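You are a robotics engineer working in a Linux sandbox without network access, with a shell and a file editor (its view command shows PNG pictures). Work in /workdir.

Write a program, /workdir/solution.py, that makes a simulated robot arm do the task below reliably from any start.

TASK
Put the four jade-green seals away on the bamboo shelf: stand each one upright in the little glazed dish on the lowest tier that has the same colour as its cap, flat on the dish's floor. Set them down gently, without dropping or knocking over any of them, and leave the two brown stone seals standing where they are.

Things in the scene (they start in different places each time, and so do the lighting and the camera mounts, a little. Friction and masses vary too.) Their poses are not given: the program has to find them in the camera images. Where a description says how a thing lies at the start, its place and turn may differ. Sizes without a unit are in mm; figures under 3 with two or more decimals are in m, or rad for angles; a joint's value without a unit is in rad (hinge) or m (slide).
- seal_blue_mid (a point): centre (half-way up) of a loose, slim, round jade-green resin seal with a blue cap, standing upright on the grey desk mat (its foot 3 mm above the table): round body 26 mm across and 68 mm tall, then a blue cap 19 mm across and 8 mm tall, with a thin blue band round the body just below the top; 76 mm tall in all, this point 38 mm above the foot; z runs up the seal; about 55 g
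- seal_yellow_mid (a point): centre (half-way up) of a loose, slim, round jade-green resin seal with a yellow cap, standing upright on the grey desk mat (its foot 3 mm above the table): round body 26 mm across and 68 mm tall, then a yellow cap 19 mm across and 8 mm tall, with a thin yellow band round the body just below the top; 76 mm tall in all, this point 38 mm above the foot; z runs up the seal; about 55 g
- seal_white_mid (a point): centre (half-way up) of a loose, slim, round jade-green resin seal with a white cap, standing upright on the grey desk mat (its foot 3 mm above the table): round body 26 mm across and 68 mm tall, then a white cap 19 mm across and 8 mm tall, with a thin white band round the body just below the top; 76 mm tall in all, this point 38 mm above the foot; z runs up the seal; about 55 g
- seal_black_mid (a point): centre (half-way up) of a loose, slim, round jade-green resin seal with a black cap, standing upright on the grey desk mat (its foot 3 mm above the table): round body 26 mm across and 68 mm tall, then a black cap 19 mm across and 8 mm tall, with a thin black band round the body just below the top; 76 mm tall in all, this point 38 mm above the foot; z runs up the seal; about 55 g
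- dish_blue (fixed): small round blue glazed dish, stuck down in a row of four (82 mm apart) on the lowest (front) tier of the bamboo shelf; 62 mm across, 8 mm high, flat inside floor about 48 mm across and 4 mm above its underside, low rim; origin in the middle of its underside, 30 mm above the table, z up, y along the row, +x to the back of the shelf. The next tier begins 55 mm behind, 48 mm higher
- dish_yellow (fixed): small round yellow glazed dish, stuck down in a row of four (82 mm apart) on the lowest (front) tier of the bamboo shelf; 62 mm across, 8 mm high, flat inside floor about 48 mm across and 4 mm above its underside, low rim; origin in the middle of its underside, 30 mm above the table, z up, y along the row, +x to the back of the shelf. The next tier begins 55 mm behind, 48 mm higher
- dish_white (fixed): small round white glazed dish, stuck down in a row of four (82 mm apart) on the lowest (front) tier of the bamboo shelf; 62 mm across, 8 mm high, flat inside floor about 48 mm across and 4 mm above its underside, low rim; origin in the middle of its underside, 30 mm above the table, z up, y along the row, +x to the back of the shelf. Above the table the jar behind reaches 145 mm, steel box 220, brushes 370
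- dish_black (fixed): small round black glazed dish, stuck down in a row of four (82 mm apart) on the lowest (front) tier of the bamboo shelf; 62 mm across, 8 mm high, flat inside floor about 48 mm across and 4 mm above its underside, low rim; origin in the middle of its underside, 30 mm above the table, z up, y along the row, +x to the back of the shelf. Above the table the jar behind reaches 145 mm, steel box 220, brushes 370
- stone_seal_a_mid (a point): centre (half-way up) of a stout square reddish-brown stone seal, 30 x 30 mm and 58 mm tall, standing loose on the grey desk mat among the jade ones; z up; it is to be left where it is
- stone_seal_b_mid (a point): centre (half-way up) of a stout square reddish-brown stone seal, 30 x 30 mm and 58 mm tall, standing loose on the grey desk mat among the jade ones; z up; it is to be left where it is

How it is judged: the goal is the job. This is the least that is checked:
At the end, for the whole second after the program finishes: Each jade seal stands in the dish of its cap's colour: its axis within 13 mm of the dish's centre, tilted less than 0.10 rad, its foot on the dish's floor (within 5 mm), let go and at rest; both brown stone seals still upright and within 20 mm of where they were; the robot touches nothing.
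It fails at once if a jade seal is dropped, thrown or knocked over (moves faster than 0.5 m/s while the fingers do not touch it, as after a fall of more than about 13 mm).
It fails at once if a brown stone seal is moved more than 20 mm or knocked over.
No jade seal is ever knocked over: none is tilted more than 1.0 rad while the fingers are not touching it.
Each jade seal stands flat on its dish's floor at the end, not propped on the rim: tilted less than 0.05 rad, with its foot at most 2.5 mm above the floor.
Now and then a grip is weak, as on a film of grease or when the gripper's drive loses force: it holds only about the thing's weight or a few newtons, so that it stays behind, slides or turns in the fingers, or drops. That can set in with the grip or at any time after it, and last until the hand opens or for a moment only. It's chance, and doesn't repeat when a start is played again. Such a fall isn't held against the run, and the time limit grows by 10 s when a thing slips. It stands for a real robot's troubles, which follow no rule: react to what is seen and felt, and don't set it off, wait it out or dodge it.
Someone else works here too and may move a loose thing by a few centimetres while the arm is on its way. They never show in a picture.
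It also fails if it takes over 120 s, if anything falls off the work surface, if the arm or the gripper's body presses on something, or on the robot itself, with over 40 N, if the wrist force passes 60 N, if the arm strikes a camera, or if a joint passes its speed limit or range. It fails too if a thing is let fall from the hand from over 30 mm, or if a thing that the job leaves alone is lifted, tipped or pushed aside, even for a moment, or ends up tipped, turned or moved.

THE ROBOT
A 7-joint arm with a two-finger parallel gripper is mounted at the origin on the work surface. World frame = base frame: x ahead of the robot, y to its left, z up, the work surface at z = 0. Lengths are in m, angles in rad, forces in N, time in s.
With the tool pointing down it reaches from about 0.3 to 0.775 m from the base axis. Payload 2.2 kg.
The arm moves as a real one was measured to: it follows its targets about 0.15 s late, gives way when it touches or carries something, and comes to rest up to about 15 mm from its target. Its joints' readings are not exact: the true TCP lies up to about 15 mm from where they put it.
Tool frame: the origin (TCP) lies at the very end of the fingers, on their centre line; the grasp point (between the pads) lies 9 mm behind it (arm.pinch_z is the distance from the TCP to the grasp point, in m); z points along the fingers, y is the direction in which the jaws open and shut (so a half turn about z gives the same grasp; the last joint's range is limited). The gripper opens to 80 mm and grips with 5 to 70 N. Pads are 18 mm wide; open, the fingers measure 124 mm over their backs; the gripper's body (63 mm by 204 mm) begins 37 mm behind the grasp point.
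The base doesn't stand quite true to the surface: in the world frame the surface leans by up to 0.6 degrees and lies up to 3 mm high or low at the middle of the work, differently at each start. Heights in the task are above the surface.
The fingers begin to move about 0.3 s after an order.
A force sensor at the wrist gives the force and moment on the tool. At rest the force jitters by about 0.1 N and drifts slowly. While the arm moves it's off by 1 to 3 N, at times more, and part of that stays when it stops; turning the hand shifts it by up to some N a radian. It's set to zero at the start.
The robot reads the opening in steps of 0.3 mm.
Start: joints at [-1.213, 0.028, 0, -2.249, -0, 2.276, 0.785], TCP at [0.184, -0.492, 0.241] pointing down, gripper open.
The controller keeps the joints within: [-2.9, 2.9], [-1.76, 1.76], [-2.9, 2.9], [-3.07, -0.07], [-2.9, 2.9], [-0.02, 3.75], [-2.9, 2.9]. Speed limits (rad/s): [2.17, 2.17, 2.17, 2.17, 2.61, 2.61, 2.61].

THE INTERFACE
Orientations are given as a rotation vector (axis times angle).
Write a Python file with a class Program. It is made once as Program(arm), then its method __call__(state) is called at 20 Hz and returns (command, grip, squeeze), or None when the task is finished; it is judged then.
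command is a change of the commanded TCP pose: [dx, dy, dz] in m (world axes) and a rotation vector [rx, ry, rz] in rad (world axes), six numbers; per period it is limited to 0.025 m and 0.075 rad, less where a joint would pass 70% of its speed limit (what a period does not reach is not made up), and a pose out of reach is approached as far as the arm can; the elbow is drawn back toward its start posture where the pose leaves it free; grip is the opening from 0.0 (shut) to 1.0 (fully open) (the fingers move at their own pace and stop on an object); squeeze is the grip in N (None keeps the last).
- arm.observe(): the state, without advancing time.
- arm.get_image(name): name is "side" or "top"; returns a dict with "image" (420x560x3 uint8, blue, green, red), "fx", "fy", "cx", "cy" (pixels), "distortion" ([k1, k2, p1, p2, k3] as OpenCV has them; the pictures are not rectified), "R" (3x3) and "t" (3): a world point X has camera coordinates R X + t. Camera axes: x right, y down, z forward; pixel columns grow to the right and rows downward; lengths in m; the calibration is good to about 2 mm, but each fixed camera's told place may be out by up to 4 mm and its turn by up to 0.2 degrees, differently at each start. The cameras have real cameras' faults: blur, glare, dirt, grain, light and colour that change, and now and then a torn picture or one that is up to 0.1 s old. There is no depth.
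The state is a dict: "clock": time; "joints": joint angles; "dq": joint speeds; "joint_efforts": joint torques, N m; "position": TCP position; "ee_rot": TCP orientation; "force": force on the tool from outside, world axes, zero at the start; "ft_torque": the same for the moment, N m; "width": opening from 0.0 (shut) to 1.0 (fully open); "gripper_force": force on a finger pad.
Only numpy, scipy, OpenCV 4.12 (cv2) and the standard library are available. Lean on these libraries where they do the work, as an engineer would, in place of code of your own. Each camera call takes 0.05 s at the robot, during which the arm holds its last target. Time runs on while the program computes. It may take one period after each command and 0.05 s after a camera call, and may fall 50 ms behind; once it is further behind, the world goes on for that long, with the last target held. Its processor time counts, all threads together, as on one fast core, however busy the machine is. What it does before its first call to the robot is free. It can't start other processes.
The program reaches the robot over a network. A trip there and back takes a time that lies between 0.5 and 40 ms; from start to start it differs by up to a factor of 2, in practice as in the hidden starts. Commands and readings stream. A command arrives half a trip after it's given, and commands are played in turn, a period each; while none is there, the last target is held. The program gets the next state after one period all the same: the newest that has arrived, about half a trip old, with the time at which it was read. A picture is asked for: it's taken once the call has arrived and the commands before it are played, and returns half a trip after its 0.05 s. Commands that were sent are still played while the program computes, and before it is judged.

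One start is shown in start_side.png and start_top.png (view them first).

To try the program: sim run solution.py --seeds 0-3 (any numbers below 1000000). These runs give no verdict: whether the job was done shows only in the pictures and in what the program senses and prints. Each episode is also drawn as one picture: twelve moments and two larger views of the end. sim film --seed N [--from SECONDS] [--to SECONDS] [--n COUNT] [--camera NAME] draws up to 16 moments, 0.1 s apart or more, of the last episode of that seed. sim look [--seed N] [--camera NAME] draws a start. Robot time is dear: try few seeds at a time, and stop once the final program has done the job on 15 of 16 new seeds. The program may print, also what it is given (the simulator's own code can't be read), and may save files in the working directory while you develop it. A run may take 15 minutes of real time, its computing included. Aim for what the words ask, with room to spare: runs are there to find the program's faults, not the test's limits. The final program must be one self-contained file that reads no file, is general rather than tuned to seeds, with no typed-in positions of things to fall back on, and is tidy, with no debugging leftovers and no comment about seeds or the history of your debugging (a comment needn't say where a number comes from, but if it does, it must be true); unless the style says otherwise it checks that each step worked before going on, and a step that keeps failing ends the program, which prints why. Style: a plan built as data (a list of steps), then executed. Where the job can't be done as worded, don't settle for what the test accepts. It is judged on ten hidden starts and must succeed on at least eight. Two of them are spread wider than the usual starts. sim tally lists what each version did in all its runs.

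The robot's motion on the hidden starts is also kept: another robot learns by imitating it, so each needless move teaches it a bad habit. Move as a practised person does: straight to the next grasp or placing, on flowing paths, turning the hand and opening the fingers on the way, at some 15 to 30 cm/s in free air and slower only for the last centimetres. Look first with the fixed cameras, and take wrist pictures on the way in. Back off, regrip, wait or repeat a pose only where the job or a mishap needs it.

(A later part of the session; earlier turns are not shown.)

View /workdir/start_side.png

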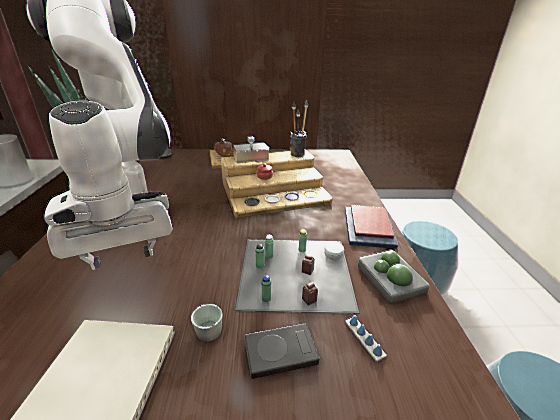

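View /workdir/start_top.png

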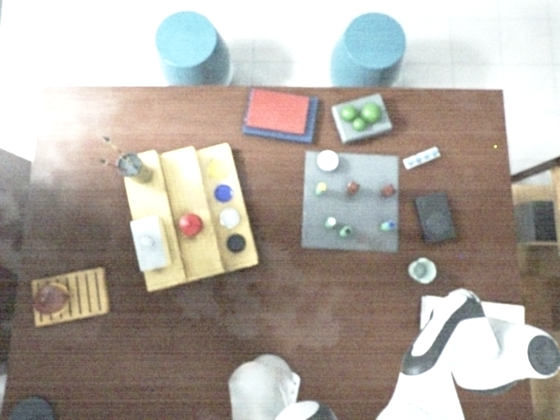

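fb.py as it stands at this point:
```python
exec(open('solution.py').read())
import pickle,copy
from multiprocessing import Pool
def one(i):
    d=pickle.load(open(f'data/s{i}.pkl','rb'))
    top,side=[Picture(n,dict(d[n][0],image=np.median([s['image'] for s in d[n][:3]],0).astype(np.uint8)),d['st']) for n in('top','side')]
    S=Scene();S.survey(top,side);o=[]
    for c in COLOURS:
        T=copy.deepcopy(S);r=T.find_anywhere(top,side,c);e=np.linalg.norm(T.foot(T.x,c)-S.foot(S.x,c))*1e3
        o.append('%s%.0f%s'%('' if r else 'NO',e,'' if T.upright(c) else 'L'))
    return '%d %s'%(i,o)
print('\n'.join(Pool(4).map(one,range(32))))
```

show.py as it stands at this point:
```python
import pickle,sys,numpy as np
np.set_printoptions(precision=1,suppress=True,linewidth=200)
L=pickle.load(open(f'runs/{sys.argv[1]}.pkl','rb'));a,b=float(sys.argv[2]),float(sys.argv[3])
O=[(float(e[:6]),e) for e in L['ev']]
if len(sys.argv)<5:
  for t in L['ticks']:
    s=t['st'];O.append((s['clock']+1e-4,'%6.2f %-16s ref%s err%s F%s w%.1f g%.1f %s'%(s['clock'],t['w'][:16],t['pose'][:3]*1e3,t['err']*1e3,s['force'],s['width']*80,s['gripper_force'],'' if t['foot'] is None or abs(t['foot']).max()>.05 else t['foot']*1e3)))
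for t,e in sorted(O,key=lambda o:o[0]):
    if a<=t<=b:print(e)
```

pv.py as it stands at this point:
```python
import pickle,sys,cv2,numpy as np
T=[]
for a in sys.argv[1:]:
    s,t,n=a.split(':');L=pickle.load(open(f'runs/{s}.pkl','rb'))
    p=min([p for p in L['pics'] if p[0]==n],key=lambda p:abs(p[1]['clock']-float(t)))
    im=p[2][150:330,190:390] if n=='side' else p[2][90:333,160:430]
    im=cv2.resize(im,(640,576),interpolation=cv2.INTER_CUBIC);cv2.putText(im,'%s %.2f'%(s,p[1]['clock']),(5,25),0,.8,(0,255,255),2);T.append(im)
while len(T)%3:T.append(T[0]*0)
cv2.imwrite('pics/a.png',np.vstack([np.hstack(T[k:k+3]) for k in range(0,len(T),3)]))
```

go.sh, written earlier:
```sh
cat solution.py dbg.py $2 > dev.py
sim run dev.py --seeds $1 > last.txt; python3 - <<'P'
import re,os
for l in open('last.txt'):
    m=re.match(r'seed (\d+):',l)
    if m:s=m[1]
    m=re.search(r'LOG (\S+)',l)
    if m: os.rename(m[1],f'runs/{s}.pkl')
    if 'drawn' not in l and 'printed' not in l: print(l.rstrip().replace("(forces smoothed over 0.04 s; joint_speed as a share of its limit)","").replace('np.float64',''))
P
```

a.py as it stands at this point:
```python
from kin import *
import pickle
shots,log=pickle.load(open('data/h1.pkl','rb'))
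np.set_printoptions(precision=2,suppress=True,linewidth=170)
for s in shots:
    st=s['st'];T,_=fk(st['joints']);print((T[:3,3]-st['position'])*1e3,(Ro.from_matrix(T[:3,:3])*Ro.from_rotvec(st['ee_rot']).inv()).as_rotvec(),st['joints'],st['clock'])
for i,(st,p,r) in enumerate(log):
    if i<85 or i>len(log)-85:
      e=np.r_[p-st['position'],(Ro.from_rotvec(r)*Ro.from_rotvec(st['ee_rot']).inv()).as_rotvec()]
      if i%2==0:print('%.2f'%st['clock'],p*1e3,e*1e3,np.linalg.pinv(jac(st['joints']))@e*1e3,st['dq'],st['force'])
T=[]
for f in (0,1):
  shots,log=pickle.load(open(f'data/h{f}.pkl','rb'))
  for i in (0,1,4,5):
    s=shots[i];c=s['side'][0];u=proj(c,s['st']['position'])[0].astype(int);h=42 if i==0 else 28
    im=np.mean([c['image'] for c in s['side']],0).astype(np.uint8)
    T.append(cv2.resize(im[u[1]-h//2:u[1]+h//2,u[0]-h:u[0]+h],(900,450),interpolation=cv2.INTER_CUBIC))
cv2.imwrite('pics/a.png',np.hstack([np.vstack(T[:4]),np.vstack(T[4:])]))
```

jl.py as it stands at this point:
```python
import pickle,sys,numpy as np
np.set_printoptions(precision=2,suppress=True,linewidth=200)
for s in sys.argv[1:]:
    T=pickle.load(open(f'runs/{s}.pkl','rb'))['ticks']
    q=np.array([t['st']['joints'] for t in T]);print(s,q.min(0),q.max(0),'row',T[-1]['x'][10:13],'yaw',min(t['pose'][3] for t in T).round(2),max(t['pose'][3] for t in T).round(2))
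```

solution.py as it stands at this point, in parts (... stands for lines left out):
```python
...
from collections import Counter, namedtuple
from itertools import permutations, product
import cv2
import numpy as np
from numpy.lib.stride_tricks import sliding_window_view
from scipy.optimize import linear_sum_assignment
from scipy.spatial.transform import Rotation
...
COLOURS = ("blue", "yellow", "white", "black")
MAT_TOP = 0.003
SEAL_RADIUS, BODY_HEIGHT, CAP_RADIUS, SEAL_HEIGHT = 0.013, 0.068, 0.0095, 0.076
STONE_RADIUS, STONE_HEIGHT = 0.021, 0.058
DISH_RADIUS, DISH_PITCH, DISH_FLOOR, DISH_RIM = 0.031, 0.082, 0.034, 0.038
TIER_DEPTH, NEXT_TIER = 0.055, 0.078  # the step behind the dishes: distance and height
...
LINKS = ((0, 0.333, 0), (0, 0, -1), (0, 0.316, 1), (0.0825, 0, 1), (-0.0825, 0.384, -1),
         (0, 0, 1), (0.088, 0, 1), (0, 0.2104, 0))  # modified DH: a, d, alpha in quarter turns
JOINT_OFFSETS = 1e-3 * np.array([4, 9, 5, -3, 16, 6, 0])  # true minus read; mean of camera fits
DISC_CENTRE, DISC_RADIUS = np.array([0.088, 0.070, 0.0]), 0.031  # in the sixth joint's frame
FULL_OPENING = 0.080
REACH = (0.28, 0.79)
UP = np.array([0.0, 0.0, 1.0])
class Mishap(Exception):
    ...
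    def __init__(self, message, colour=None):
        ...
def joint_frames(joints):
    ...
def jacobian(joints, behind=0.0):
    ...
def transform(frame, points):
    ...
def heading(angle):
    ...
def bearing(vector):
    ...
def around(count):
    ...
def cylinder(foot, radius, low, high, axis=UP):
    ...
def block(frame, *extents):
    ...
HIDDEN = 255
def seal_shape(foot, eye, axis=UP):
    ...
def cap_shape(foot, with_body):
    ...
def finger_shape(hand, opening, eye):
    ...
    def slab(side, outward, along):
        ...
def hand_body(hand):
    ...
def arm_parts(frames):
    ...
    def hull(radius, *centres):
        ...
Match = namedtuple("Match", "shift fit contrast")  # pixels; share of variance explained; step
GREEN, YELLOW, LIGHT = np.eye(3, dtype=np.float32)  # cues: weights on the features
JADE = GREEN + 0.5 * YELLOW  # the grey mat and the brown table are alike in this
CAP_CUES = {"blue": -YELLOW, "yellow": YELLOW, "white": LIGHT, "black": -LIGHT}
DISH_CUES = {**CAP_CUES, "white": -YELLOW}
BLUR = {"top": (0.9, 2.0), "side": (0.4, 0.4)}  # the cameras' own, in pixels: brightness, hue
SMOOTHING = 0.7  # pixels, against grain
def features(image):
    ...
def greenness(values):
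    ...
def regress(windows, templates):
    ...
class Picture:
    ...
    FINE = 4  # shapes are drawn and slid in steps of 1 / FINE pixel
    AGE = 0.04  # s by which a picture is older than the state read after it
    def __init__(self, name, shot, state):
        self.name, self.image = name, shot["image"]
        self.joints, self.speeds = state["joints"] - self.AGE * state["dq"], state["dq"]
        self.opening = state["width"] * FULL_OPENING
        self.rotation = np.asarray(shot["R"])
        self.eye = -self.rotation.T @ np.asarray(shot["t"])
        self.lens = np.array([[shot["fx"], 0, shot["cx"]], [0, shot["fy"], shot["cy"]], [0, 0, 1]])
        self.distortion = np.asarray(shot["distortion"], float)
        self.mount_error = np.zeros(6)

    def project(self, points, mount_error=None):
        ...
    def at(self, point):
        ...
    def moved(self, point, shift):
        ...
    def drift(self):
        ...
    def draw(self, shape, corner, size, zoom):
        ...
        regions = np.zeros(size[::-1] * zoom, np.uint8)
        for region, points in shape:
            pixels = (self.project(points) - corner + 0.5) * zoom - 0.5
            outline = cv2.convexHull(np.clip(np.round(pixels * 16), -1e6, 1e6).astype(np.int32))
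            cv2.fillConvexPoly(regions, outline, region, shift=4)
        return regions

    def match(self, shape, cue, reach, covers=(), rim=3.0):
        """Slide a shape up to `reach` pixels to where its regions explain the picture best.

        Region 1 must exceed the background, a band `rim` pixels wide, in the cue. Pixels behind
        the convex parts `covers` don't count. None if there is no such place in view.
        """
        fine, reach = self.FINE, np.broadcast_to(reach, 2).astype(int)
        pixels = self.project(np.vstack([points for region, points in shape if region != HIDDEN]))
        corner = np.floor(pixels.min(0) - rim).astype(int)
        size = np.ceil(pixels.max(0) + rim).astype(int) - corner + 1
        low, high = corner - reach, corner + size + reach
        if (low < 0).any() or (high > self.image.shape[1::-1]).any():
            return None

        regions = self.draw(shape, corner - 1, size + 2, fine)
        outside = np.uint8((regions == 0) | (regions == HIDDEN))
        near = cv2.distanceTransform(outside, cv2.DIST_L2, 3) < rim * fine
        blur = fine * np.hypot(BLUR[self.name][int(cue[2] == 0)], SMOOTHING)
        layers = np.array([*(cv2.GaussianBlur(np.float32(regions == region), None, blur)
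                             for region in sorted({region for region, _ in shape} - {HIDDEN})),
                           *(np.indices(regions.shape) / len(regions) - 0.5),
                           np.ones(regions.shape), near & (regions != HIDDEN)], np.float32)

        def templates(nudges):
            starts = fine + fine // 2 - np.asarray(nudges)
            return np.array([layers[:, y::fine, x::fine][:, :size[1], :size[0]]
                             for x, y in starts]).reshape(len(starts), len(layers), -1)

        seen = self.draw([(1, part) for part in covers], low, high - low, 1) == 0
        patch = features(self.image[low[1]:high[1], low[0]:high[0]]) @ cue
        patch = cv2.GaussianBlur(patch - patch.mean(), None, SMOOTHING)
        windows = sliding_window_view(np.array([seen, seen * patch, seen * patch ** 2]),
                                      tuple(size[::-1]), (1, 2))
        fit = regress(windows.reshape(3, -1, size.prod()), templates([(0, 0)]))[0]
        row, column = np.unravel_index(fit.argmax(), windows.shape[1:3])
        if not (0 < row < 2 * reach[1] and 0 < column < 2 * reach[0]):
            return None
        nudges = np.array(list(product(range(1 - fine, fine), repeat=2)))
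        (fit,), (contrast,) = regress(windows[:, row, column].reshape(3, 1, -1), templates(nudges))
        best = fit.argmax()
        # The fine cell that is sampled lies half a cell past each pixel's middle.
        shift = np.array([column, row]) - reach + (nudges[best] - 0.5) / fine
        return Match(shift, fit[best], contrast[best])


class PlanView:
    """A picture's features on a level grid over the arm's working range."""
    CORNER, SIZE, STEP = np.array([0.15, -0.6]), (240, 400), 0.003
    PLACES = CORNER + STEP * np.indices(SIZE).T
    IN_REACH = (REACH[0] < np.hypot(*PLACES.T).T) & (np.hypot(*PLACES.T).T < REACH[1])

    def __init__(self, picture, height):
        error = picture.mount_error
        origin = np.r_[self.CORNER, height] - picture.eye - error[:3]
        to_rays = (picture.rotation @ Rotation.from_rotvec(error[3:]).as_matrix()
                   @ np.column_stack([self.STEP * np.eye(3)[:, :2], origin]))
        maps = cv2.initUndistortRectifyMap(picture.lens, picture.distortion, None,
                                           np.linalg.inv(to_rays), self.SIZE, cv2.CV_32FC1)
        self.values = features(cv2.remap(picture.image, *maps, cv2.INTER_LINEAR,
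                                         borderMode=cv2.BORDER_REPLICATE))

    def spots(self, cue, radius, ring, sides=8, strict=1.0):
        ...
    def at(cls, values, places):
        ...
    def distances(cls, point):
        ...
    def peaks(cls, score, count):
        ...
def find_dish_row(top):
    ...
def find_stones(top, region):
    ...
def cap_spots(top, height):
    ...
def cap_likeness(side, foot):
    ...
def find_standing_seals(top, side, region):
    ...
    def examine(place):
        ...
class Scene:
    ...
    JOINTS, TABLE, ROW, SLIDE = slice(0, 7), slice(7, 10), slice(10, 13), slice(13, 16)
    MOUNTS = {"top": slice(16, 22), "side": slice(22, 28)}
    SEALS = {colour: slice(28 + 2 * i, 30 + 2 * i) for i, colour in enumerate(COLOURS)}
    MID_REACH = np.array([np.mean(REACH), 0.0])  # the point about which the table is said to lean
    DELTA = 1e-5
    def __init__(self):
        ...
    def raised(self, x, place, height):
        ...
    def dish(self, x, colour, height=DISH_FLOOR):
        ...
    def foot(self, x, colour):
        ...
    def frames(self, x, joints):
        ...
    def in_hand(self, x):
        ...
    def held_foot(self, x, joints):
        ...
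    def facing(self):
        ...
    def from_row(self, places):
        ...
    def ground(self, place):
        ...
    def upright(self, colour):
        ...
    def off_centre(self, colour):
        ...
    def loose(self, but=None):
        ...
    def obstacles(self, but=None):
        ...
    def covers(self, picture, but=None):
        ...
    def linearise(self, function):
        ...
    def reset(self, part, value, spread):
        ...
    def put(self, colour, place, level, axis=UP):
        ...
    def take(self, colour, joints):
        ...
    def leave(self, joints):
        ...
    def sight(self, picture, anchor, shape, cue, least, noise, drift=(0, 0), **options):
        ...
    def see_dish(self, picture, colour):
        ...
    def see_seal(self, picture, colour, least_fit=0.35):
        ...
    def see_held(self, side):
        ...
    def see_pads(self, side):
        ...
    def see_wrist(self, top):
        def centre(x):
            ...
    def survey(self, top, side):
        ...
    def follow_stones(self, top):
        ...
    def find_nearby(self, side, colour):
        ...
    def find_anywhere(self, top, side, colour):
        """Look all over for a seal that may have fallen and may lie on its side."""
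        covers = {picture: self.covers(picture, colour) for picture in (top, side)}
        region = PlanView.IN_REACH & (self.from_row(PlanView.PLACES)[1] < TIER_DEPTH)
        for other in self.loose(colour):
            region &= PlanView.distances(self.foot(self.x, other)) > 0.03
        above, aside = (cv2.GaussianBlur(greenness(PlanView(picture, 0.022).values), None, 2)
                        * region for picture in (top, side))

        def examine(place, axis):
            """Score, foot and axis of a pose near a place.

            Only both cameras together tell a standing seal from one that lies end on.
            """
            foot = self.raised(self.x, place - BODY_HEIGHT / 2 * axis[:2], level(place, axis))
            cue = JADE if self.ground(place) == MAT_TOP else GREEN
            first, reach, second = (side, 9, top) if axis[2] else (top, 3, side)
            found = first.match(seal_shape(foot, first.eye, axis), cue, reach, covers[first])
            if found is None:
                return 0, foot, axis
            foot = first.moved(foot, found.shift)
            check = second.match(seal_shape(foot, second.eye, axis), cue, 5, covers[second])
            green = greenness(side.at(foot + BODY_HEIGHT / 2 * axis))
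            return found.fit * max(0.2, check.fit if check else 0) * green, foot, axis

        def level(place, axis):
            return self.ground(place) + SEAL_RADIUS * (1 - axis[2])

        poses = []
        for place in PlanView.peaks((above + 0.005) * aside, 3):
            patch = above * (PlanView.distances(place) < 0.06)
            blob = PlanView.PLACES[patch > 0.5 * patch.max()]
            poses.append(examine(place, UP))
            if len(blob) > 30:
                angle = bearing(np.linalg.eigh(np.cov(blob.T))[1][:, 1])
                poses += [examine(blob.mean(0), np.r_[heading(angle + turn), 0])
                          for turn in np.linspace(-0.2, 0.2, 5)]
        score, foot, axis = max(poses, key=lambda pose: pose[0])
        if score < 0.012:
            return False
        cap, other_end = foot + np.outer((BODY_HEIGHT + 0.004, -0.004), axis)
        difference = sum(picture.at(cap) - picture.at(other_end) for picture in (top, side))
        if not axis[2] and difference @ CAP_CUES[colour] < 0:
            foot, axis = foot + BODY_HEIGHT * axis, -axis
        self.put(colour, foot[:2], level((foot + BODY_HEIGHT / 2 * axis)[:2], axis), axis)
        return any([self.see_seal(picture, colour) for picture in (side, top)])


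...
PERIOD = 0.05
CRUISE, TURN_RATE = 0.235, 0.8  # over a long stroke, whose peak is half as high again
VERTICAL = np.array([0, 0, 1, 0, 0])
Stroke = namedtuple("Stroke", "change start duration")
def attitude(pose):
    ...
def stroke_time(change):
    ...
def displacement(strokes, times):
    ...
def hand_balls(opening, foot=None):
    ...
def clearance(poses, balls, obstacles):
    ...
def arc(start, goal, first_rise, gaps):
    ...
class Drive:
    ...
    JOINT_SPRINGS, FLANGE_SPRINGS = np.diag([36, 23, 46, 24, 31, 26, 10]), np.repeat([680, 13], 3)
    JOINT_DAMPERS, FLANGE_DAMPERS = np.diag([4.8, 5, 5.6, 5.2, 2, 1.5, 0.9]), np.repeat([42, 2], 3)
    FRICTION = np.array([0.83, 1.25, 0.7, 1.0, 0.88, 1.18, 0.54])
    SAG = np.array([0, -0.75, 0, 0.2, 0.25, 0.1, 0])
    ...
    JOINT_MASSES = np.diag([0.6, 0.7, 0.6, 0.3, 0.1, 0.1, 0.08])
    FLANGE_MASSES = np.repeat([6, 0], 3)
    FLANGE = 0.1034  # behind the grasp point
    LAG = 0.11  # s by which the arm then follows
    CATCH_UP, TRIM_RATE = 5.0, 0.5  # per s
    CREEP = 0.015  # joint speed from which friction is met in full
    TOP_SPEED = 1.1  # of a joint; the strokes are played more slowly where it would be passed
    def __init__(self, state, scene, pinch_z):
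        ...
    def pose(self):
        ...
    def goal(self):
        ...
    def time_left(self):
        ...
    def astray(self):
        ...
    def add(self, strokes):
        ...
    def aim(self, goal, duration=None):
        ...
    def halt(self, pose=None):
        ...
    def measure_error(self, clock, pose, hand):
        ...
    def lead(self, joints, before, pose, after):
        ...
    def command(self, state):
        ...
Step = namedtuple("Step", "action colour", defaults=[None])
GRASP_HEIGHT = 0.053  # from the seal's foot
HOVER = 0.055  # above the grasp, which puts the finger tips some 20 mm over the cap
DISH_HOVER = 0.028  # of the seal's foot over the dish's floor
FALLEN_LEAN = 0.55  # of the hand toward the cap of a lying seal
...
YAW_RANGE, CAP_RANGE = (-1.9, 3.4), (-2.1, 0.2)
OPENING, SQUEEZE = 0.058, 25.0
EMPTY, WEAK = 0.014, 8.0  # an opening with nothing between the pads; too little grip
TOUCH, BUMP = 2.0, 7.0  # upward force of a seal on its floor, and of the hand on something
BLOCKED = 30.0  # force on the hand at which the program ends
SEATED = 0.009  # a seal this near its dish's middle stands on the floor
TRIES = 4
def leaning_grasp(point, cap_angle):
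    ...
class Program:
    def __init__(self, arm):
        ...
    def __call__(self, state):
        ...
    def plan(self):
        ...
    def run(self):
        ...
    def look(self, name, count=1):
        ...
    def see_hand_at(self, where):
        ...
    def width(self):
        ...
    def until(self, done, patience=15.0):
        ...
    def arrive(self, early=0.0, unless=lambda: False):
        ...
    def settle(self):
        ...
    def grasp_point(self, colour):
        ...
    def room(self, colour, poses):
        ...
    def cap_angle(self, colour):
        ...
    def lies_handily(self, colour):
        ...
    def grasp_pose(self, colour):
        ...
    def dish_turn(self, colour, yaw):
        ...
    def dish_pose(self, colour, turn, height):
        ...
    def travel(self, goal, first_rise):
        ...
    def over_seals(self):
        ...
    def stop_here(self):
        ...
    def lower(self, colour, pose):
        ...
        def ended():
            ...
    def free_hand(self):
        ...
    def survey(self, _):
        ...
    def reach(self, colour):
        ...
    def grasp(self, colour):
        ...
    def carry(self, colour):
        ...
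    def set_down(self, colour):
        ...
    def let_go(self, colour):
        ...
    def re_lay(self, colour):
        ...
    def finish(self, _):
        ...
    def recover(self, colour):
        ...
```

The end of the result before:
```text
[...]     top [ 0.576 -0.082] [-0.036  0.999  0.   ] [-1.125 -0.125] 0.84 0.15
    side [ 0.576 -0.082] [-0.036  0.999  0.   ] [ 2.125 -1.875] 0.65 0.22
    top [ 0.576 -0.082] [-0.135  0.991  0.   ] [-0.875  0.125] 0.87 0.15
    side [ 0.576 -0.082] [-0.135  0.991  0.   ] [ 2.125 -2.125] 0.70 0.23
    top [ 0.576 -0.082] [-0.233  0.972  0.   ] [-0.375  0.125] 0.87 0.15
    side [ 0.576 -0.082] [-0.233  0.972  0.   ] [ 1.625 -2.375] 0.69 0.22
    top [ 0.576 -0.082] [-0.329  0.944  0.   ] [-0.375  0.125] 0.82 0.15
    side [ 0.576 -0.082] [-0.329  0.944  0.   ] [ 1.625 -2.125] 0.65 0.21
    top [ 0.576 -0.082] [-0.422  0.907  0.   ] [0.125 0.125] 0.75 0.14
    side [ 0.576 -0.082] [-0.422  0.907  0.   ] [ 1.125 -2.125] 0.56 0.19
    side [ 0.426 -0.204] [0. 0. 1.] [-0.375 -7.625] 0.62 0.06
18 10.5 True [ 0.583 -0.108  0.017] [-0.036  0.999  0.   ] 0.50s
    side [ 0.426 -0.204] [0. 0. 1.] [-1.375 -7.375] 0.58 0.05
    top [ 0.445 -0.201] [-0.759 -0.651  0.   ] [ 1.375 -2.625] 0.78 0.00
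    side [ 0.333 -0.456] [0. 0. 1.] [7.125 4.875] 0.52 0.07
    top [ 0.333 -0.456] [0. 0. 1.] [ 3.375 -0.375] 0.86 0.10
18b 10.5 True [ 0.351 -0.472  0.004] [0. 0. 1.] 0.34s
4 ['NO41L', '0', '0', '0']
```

```bash
cd /workdir && cat > fc.py <<'E'
exec(open('fa.py').read().split('V=len')[0]);V=0
T=[]
for s,c in (('16','yellow'),('17','white'),('18','white'),('18b','white')):
    Ps=pickle.load(open(f'keep/{s}.pkl','rb'))['pics']
    for a,b in zip(Ps[2:],Ps[3:]):
        if a[0]=='top' and b[0]=='side' and b[1]['position'][1]<-.45:
            m_=[cv2.GaussianBlur(greenness(PlanView(pic(p),.022).values),None,2) for p in(a,b)]
            T.append(np.vstack([x[20:330] for x in m_]));break
cv2.imwrite('pics/a.png',cv2.resize(np.hstack(T)*1270,None,fx=1.7,fy=1.7))
E
python3 fc.py
```

View /workdir/pics/a.png

```text
[ WARN:0@1.209] global loadsave.cpp:1063 imwrite_ Unsupported depth image for selected encoder is fallbacked to CV_8U.
```

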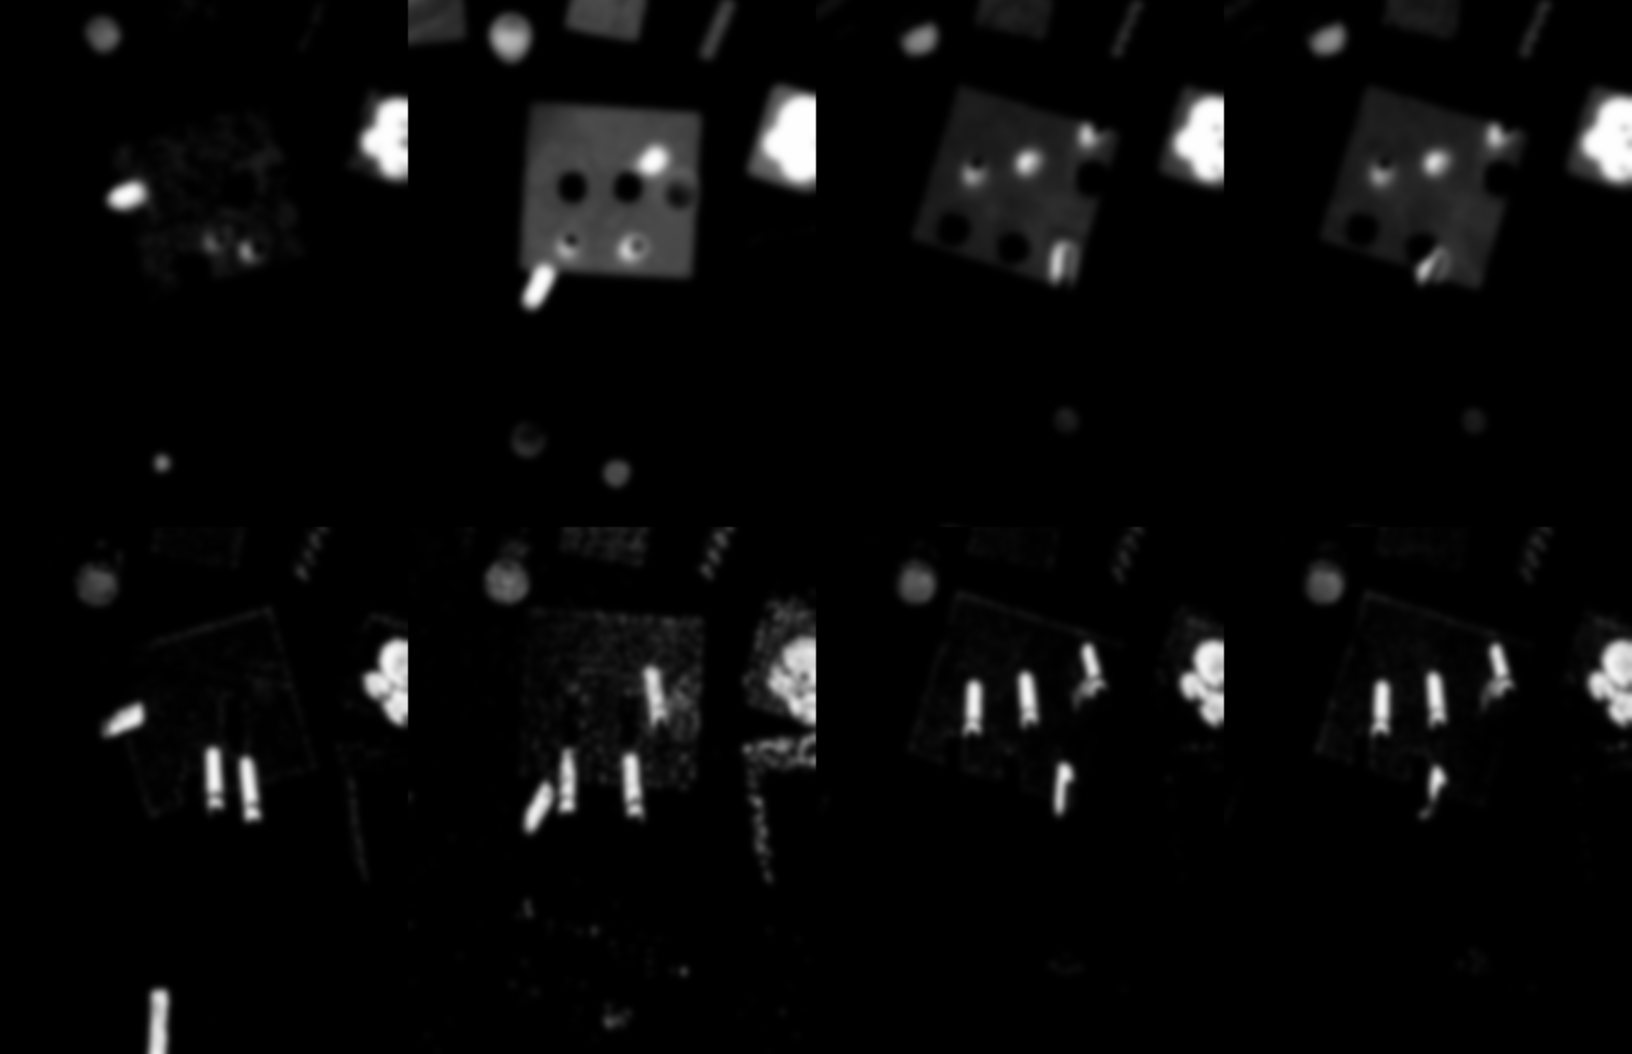

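```bash
cd /workdir && python3 - <<'E'
exec(open('ed.py').read())
rep('''    def __init__(self, picture, height):
''','''    def __init__(self, picture, height, covers=()):
''')
rep('''        self.values = features(cv2.remap(picture.image, *maps, cv2.INTER_LINEAR,
                                         borderMode=cv2.BORDER_REPLICATE))
''','''        image = picture.image * picture.uncovered(covers, 0, picture.size)[..., None]
        self.values = features(cv2.remap(image, *maps, cv2.INTER_LINEAR,
                                         borderMode=cv2.BORDER_REPLICATE))
''')
rep('''    def match(self,''','''    def uncovered(self, covers, corner, size):
        return self.draw([(1, part) for part in covers], corner, size, 1) == 0

    def match(self,''')
rep('seen = self.draw([(1, part) for part in covers], low, high - low, 1) == 0','seen = self.uncovered(covers, low, high - low)')
rep('''        self.name, self.image = name, shot["image"]
''','''        self.name, self.image = name, shot["image"]
        self.size = np.array(self.image.shape[1::-1])
''')
rep('(high > self.image.shape[1::-1])','(high > self.size)')
rep('''        above, aside = (cv2.GaussianBlur(greenness(PlanView(picture, 0.022).values), None, 2)
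                        * region for picture in (top, side))
''','''        views = (PlanView(picture, MAT_TOP + SEAL_RADIUS, covers[picture]) for picture in covers)
        above, aside = (cv2.GaussianBlur(greenness(view.values), None, 2) * region for view in views)
''')
rep('(top, 3, side)','(top, 5, side)')
save()
E
sed -i "s/q.image=p\[2\];/q.image=p[2];q.size=np.array([560,420]);/; s/=='examine' and r:print.*/=='examine':print('   ',self.name,f.f_locals['place'],f.f_locals['axis'],r)/" fa.py;OMP_NUM_THREADS=1 python3 fa.py;  OMP_NUM_THREADS=1 python3 fa.py v | tail -22; OMP_NUM_THREADS=1 python3 fb.py | grep -E 'L|NO'
```

```text
16 17.9 True [ 0.397 -0.202  0.017] [-0.994  0.113  0.   ] 0.47s
16 33.3 True [0.393 0.168 0.016] [ 0.117 -0.993 -0.   ] 0.62s
17 10.3 True [ 0.393 -0.063  0.015] [-0.511  0.859  0.   ] 0.66s
18 10.5 True [ 0.586 -0.108  0.017] [-0.124  0.992  0.   ] 0.76s
18 24.9 True [ 0.588 -0.109  0.017] [-0.202  0.979  0.   ] 0.71s
18 39.0 True [ 0.587 -0.109  0.017] [-0.196  0.981  0.   ] 0.71s
18 52.8 True [ 0.587 -0.108  0.017] [-0.184  0.983  0.   ] 0.70s
18b 10.5 False [ 0.459 -0.331  0.003] [0. 0. 1.] 0.52s
    side [ 0.51  -0.072] [-0.687  0.726  0.   ] Match(shift=array([2.875, 1.625]), fit=np.float64(0.8557214629955314), contrast=np.float64(0.25382265254616027))
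    top [ 0.51  -0.072] [-0.757  0.654  0.   ] Match(shift=array([-3.625,  3.875]), fit=np.float64(0.7210840587151768), contrast=np.float64(0.16455010366534237))
    side [ 0.51  -0.072] [-0.757  0.654  0.   ] Match(shift=array([2.625, 1.875]), fit=np.float64(0.8175613997702753), contrast=np.float64(0.24694066645356103))
    side [ 0.324 -0.456] [0. 0. 1.] None
    top [ 0.334 -0.472] [-0.76  0.65  0.  ] Match(shift=array([-2.375,  2.375]), fit=np.float64(0.772254303579343), contrast=np.float64(0.12408366895040003))
    side [ 0.334 -0.472] [-0.76  0.65  0.  ] None
    top [ 0.334 -0.472] [-0.821  0.571  0.   ] Match(shift=array([-2.625,  2.375]), fit=np.float64(0.79519010041157), contrast=np.float64(0.12244907815942822))
    side [ 0.334 -0.472] [-0.821  0.571  0.   ] None
    top [ 0.334 -0.472] [-0.874  0.487  0.   ] Match(shift=array([-2.875,  2.875]), fit=np.float64(0.8026486181664081), contrast=np.float64(0.12048271476372795))
    side [ 0.334 -0.472] [-0.874  0.487  0.   ] None
    top [ 0.334 -0.472] [-0.918  0.397  0.   ] Match(shift=array([-3.125,  2.875]), fit=np.float64(0.8004237652021164), contrast=np.float64(0.12116475713648224))
    side [ 0.334 -0.472] [-0.918  0.397  0.   ] None
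    top [ 0.334 -0.472] [-0.953  0.303  0.   ] Match(shift=array([-3.375,  3.375]), fit=np.float64(0.7918226560586857), contrast=np.float64(0.11951473373190728))
    side [ 0.334 -0.472] [-0.953  0.303  0.   ] None
    side [ 0.621 -0.258] [0. 0. 1.] Match(shift=array([-1.375,  6.375]), fit=np.float64(0.5298573039105751), contrast=np.float64(0.021444236483048124))
    top [ 0.621 -0.258] [0. 0. 1.] None
    top [ 0.609 -0.266] [-0.652  0.758  0.   ] None
    top [ 0.609 -0.266] [-0.725  0.689  0.   ] None
    top [ 0.609 -0.266] [-0.79   0.613  0.   ] None
    top [ 0.609 -0.266] [-0.847  0.531  0.   ] None
    top [ 0.609 -0.266] [-0.896  0.444  0.   ] None
18b 10.5 False [ 0.459 -0.331  0.003] [0. 0. 1.] 0.56s
3 ['0', '1', 'NO0', '1']
4 ['32L', '0', '0', '1']
```

```bash
cd /workdir && python3 - <<'E'
exec(open('ed.py').read())
between("            first, reach, second =","        def level(",'''            found = side.match(seal_shape(foot, side.eye, axis), cue, 9 if axis[2] else 5,
                               covers[side])
            if found is None:
                return 0, foot, axis
            foot = side.moved(foot, found.shift)
            check = top.match(seal_shape(foot, top.eye, axis), cue, 5, covers[top])
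            green = greenness(side.at(foot + BODY_HEIGHT / 2 * axis))
            return found.fit * max(0.5, check.fit if check else 0) * green, foot, axis

''')
rep('np.linspace(-0.2, 0.2, 5)','np.linspace(-0.4, 0.4, 9)')
rep('score < 0.012','score < 0.025')
save()
E
OMP_NUM_THREADS=1 python3 fa.py; OMP_NUM_THREADS=1 python3 fb.py | grep -E 'L|NO'
```

```text
16 17.9 True [ 0.394 -0.209  0.017] [-0.903  0.429  0.   ] 1.59s
16 33.3 True [0.393 0.168 0.016] [ 0.12  -0.993 -0.   ] 1.01s
17 10.3 True [ 0.393 -0.063  0.015] [-0.516  0.857  0.   ] 1.04s
18 10.5 True [ 0.588 -0.104  0.016] [-0.124  0.992  0.   ] 1.04s
18 24.9 True [ 0.587 -0.104  0.017] [-0.103  0.995  0.   ] 0.98s
18 39.0 True [ 0.59  -0.104  0.017] [-0.196  0.981  0.   ] 0.87s
18 52.8 True [ 0.589 -0.105  0.017] [-0.184  0.983  0.   ] 0.94s
18b 10.5 True [ 0.522 -0.099  0.016] [-0.255  0.967  0.   ] 0.67s
3 ['0', '1', '66L', '0']
```

```bash
cd /workdir && cat > fd.py <<'E'
exec(open('fa.py').read().split('V=len')[0]);V=0
for s in (11,12,13,14):
    a,b=pickle.load(open(f'runs/{s}.pkl','rb'))['pics'][-2:];o=[]
    for c in COLOURS:
        S=Scene();S.__dict__.update(copy.deepcopy(b[4]));t=S.see_seal(pic(a),c);r=S.find_anywhere(pic(a),pic(b),c);o.append('%s %s %.0f%s'%('T'*t,r,S.off_centre(c)*1e3,'' if S.upright(c) else 'L'))
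    print(s,o)
E
OMP_NUM_THREADS=1 python3 fd.py
(echo "FAULTS={'s1':(0,0,.012),'s2':(.016,0,-.015),'c4':('drop',.7)}"; cat inj.py) > x.py; sh go.sh 19 x.py; python3 jl.py 19; ls pics | grep -E '_19'
```

```text
11 ['T True 3', 'T False 1', 'T True 3', 'T False 3']
12 ['T True 3', 'T False 428L', ' True 10', 'T False 431L']
13 ['T False 4', 'T False 3', ' False 1', 'T False 2']
14 ['T True 2', 'T False 2', ' True 3', ' False 2']
seed 19: ran (64.97 s, 0.91 s of it while the program computed)
  peaks : {'wrist_N': 11.5, 'joint_speed': 0.5}
    6.9 INJECT hover drop white (0, 0, 0.012)
    8.3 s, set_down: the white seal slipped out of the hand
    20.1 INJECT hover drop yellow (0.016, 0, -0.015)
    31.5 INJECT black ('drop', 0.7)
    33.1 s, set_down: the black seal slipped out of the hand
    All four seals stand in their dishes.
    LOG runs/r0.33737.pkl off mm {'black': (4.6), 'blue': (1.6), 'white': (7.9), 'yellow': (3.9)}
1 run
19 [-1.21 -0.57 -0.63 -2.77 -0.32  1.94 -0.93] [ 0.35  0.85  1.03 -1.37  1.06  3.07  2.51] row [0.56 0.19 0.26] yaw -1.7 1.55
film_61_19.png
```

```bash
cd /workdir && python3 show.py 19 20.8 23.2; python3 show.py 19 32.3 33.2;python3 show.py 19 60 70 e; python3 pv.py 19:13:top 19:13:side 19:38:top 19:38:side 19:99:side
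```

View /workdir/pics/a.png

```text
 20.82 set_down/wait    ref[699.  225.6  99.9] err[-0.7  0.1  1.2  1.   0.7  1.5] F[ 0.   0.1 -0.2] w26.7 g0.0 [16.5 -0.2 12.1]
 20.87 set_down/wait    ref[699.  225.6  99.9] err[-0.7  0.3  1.1  2.6  1.3  1.4] F[-0.1  0.1 -0.1] w30.2 g0.0 [16.6 -0.4 12.1]
 20.92 set_down/wait    ref[699.  225.6  99.9] err[-0.8  0.2  0.9  3.8  2.   1.3] F[ 0.  -0.  -0.1] w32.8 g0.0 [16.7 -0.4 12.4]
 20.97 set_down/wait    ref[699.  225.6  99.9] err[-0.7 -0.2  0.7  3.5  2.1  1.9] F[ 0.  -0.2 -0.2] w33.7 g0.0 [16.6  0.  12.6]
 21.02 set_down/wait    ref[699.  225.6  99.9] err[-0.6 -0.7  0.4  1.3  1.7  3.2] F[-0.2 -0.  -0.2] w33.7 g0.0 [16.5  0.7 12.8]
 21.07 set_down/wait    ref[699.  225.6  99.9] err[-0.5 -1.2  0.3 -2.   0.7  3.7] F[ 0.2  0.  -0.2] w34.0 g0.0 [16.3  1.4 13. ]
 21.12 set_down/wait    ref[699.  225.6  99.9] err[-0.4 -1.5  0.2 -5.  -0.3  3.2] F[ 0.1  0.  -0.1] w34.0 g0.0 [16.2  1.7 13.1]
 21.17 set_down/wait    ref[699.  225.6  99.9] err[-0.4 -1.4  0.2 -6.4 -0.8  1.9] F[-0.   0.2 -0.2] w34.0 g0.0 [16.2  1.7 13.1]
 21.22 set_down/wait    ref[699.  225.6  99.9] err[-0.6 -0.8  0.2 -5.4 -0.6  0.5] F[-0.3  0.3 -0.1] w32.4 g0.1 [16.4  1.1 13.1]
 21.27 set_down/wait    ref[699.  225.6  99.9] err[-0.8  0.   0.3 -2.7  0.1  0.6] F[-0.3  0.2 -0.1] w28.6 g0.1 [16.6  0.1 13. ]
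 21.32 set_down/wait    ref[699.  225.6  99.9] err[-1.   0.8  0.5  1.6  1.3  0.3] F[ 0.4 -0.2  1.7] w25.1 g25.0 [16.9 -0.9 12.8]
 21.37 set_down/wait    ref[699.  225.6  99.9] err[-1.2  1.2  0.4  6.2  2.9 -0.8] F[ 0.1 -0.4  0. ] w25.1 g25.0 [17.1 -1.5 12.9]
 21.42 set_down/set_dow ref[698.4 225.6  99.7] err[-1.1  1.   0.4 10.   4.1 -2.3] F[ 0.1 -0.5  0.4] w25.1 g25.0 [17.1 -1.5 12.9]
 21.47 set_down/set_dow ref[697.  225.6  99.3] err[-0.9  0.2  0.4 10.9  4.4 -3.1] F[ 0.1 -0.4 -0.4] w25.1 g25.0 [16.9 -0.8 12.9]
 21.52 set_down/set_dow ref[694.9 225.6  98.6] err[-0.9 -0.8  0.3  7.5  3.1 -1.1] F[0.4 0.5 0.1] w25.1 g25.0 [16.4  0.4 12.9]
 21.57 set_down/set_dow ref[692.4 225.6  97.7] err[-1.1 -1.3 -0.   3.1  0.4  2.5] F[ 1.  -0.4  1.7] w25.1 g25.0 [15.2  1.2 12.8]
 21.62 set_down/set_dow ref[689.8 225.6  96.8] err[-1.2 -1.6 -0.6 -1.4 -1.2  5.8] F[0.9 0.1 0.5] w25.1 g25.0 [13.2  1.7 12.7]
 21.67 set_down/set_dow ref[687.3 225.6  95.9] err[-1.  -1.7 -0.9 -5.  -2.2  8. ] F[ 0.9  0.1 -0.4] w25.1 g25.0 [10.6  2.  12.2]
 21.72 set_down/set_dow ref[685.2 225.6  94.9] err[-0.8 -1.4 -0.7 -6.  -2.7  8.1] F[ 0.4 -0.2 -0.7] w25.1 g25.0 [ 7.8  1.7 11.1]
 21.77 set_down/set_dow ref[683.7 225.6  93.9] err[-0.7 -1.  -0.4 -6.  -2.2  7.1] F[-0.3 -0.1 -1.1] w25.1 g25.0 [5.2 1.3 9.8]
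 21.82 set_down/set_dow ref[683.2 225.6  93. ] err[-1.2 -0.7 -0.4 -5.1  0.7  6. ] F[-0.1 -0.2  1.6] w25.1 g25.0 [3.7 1.  8.8]
 21.87 set_down/set_dow ref[683.2 225.6  92.2] err[-2.1 -0.6 -1.4 -3.2  4.8  4.8] F[ 0.2 -0.   1.6] w25.1 g25.0 [3.2 0.8 8.8]
 21.92 set_down/set_dow ref[683.2 225.6  91.3] err[-2.6 -0.6 -2.3 -0.8  7.8  3.6] F[-0.  -0.2  2.5] w25.1 g25.0 [3.2 0.6 8.8]
 21.97 let_go           ref[683.2 225.6  95.4] err[-2.8 -0.8 -3.   1.1  9.2  2.6] F[-0.4 -0.5  4.3] w25.1 g25.0 [3.2 0.7 8.7]
 22.08 top see_wrist   0.12 -0.38 f0.73 c0.54 12ms drift 0.04 -0.00
 22.08 top follow_stones   0.38 -0.12 f0.93 c0.29 12ms
 22.08 top follow_stones  -0.12 -0.12 f0.92 c0.29 12ms
 22.14 side see_seal black  0.12 -0.12 f0.91 c0.33 23ms drift -0.00 -0.01
 22.14 side see_seal blue  0.12 -0.12 f0.89 c0.33 16ms drift -0.00 -0.01
 22.14 let_go/until     ref[683.2 225.6  95.4] err[-2.6 -0.7 -0.1  2.1  9.2  2.1] F[-0.1 -0.2  2.4] w25.1 g25.0 
 22.19 let_go/until     ref[683.2 225.6  95.4] err[-2.6 -0.7 -0.1  2.1  9.2  2.1] F[ 0.  -0.4  2.3] w25.1 g25.0 
 22.24 let_go/until     ref[683.2 225.6  95.4] err[-2.6 -0.7 -0.1  2.1  9.2  2.1] F[-0.1 -0.1  2.2] w25.1 g25.0 
 22.29 let_go/until     ref[683.2 225.6  95.4] err[-2.6 -0.7 -0.1  2.1  9.2  2.2] F[ 0.  -0.2  1.3] w25.4 g2.2 
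 22.34 let_go/until     ref[683.2 225.6  95.4] err[-2.6 -0.7 -0.1  2.1  9.1  2.1] F[-0.  -0.1 -0.7] w28.3 g0.0 
 22.39 let_go/until     ref[683.2 225.6  95.4] err[-2.6 -0.7 -0.   2.1  9.   2.1] F[ 0.3 -0.1 -0. ] w32.8 g0.0 
 22.44 let_go/until     ref[683.2 225.6  95.4] err[-2.6 -0.7 -0.   2.1  9.   2.2] F[ 0.  -0.1 -0.4] w37.2 g0.0 
 22.49 reach/reach      ref[683.2 225.6  97.1] err[-2.6 -0.7 -0.   2.2  9.   2.2] F[ 0.2  0.1 -0.2] w42.3 g0.0 
 22.54 reach/reach      ref[683.2 225.6 101.5] err[-2.6 -0.7 -0.   2.2  9.   2.2] F[ 0.1  0.  -0.2] w47.1 g0.0 
 22.59 reach/reach      ref[683.2 225.6 107.6] err[-2.6 -0.6  1.2  2.1  9.2  2.3] F[ 0.3 -0.  -0.7] w52.2 g0.0 
 22.64 reach/reach      ref[683.2 225.6 114.3] err[-2.9 -0.9  3.4  0.5  9.8  3.2] F[ 0.1  0.5 -2. ] w56.0 g0.0 
 22.69 reach/reach      ref[683.  224.9 120.6] err[-2.7 -1.2  4.3 -1.9  7.9  3.1] F[ 0.6 -0.2 -1.6] w57.2 g0.0 
 22.74 reach/reach      ref[682.1 222.5 125.3] err[-2.2 -1.4  3.8 -3.7  3.9  2. ] F[ 0.8  0.7 -1.4] w57.9 g0.0 
 22.79 reach/reach      ref[680.7 218.4 127.4] err[-1.4 -1.6  2.5 -4.7 -0.8  0.6] F[0.7 1.9 0.3] w57.9 g0.0 
 22.84 reach/reach      ref[678.8 212.8 127.4] err[-0.4 -1.7  1.  -3.8 -5.8 -1. ] F[0.8 1.6 1.9] w57.9 g0.0 
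 22.89 reach/reach      ref[676.4 205.8 127.4] err[ 0.8 -1.  -0.3 -0.3 -9.8 -2.5] F[0.4 0.7 2.4] w57.9 g0.0 
 22.94 reach/reach      ref[673.6 197.4 127.4] err[  1.9   0.2  -1.1   4.6 -14.1  -3.4] F[0.1 1.1 1. ] w57.9 g0.0 
 22.99 reach/reach      ref[670.3 188.  127.4] err[  2.1   1.2  -1.1   8.3 -14.3  -4.1] F[-0.4  1.3  0.9] w57.9 g0.0 
 23.04 reach/reach      ref[666.7 177.5 127.4] err[  1.3   1.6  -1.2   9.8 -10.3  -4.6] F[0.5 0.2 0.3] w57.9 g0.0 
 23.09 reach/reach      ref[662.8 166.  127.4] err[ 0.5  1.3 -1.2  8.8 -7.  -4.2] F[0.1 0.5 1.5] w57.9 g0.0 
 23.14 reach/reach      ref[658.7 153.9 127.4] err[ 0.1  0.8 -1.1  6.  -5.4 -3.4] F[0.9 1.4 0.4] w57.9 g0.0 
 23.19 reach/reach      ref[654.3 141.  127.4] err[-0.1  0.4 -1.   2.9 -4.8 -2.5] F[1.2 1.4 0.1] w57.9 g0.0 
 32.33 carry            ref[465.1  74.8 127.9] err[ 2.1  1.1 -1.2  6.9 -1.  -0.9] F[ 0.9 -0.8 -0. ] w25.1 g25.0 
 32.38 carry            ref[461.9  88.3 126.5] err[ 2.   1.5 -1.4  7.   0.9 -0.9] F[-0.3  0.2  0.5] w25.1 g25.0 
 32.42 carry            ref[458.9 101.4 125. ] err[ 2.   1.8 -1.4  6.3  2.  -0.6] F[ 0.  -0.3  0.1] w25.1 g25.0 
 32.48 carry            ref[456.1 113.7 123.4] err[ 2.3  2.1 -1.7  5.1  2.7  0.1] F[ 0.7 -0.   0.7] w25.1 g25.0 
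 32.52 carry            ref[453.5 125.2 121.7] err[ 2.5  2.4 -2.   3.8  3.2  0.7] F[-0.5  0.  -0.5] w25.1 g25.0 
 32.58 carry            ref[451.1 135.5 120.2] err[ 2.4  2.7 -2.2  3.   3.5  0.9] F[0.3 0.3 0.2] w26.7 g0.0 
 32.62 carry            ref[449.  144.4 118.7] err[ 2.3  3.1 -2.1  2.7  4.5  0.9] F[-0.4  0.3  0.8] w28.9 g0.0 [  7.1 -43.   36.6]
 32.67 carry            ref[447.3 151.9 117.5] err[ 2.2  3.5 -1.7  2.8  5.   0.6] F[-0.6 -0.1 -0.3] w29.6 g0.0 [  4.8 -32.9  34.7]
 32.73 carry            ref[446.  157.5 116.5] err[ 1.6  3.8 -1.5  3.   5.   0.5] F[-0.7  0.1 -0.2] w29.9 g0.0 [  3.3 -23.9  33. ]
 32.77 carry            ref[445.2 161.2 115.8] err[ 0.7  3.7 -1.2  2.9  4.8  0.5] F[-0.2  1.2 -0. ] w28.3 g0.0 [  2.4 -16.1  31.4]
 32.83 carry            ref[444.8 162.6 115.5] err[-0.1  3.3 -0.9  2.7  4.1  0.8] F[-0.9  1.2 -0. ] w24.5 g0.0 [ 1.8 -9.8 30. ]
 32.94 side see_held  None REJ 16ms drift 0.05 0.02
 33.12 recover/free_han ref[444.8 162.6 114.9] err[-1.8  1.7  0.2  1.5  1.   2.1] F[ 0.   0.3 -0.1] w0.6 g0.0 
 33.12 side see_held  -1.38  9.12 f0.35 c0.09 20ms drift 0.00 -0.01
 33.17 recover/free_han ref[444.8 162.6 114.9] err[-1.8  1.7  0.1  1.5  1.   2.2] F[ 0.1 -0.2 -0. ] w0.3 g0.0 
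 61.25 top follow_stones   0.12 -0.12 f0.92 c0.30 12ms
 61.25 top follow_stones  -0.12  0.12 f0.91 c0.29 12ms
 63.59 side see_seal blue  0.12  0.62 f0.86 c0.31 16ms drift 0.03 -0.08
 63.59 side see_seal yellow  0.12 -0.12 f0.84 c0.35 12ms drift 0.03 -0.08
 63.59 side see_seal white  0.12  0.88 f0.81 c0.31 16ms drift 0.03 -0.08
 63.59 side see_seal black  0.38 -0.88 f0.81 c0.30 16ms drift 0.03 -0.08
```

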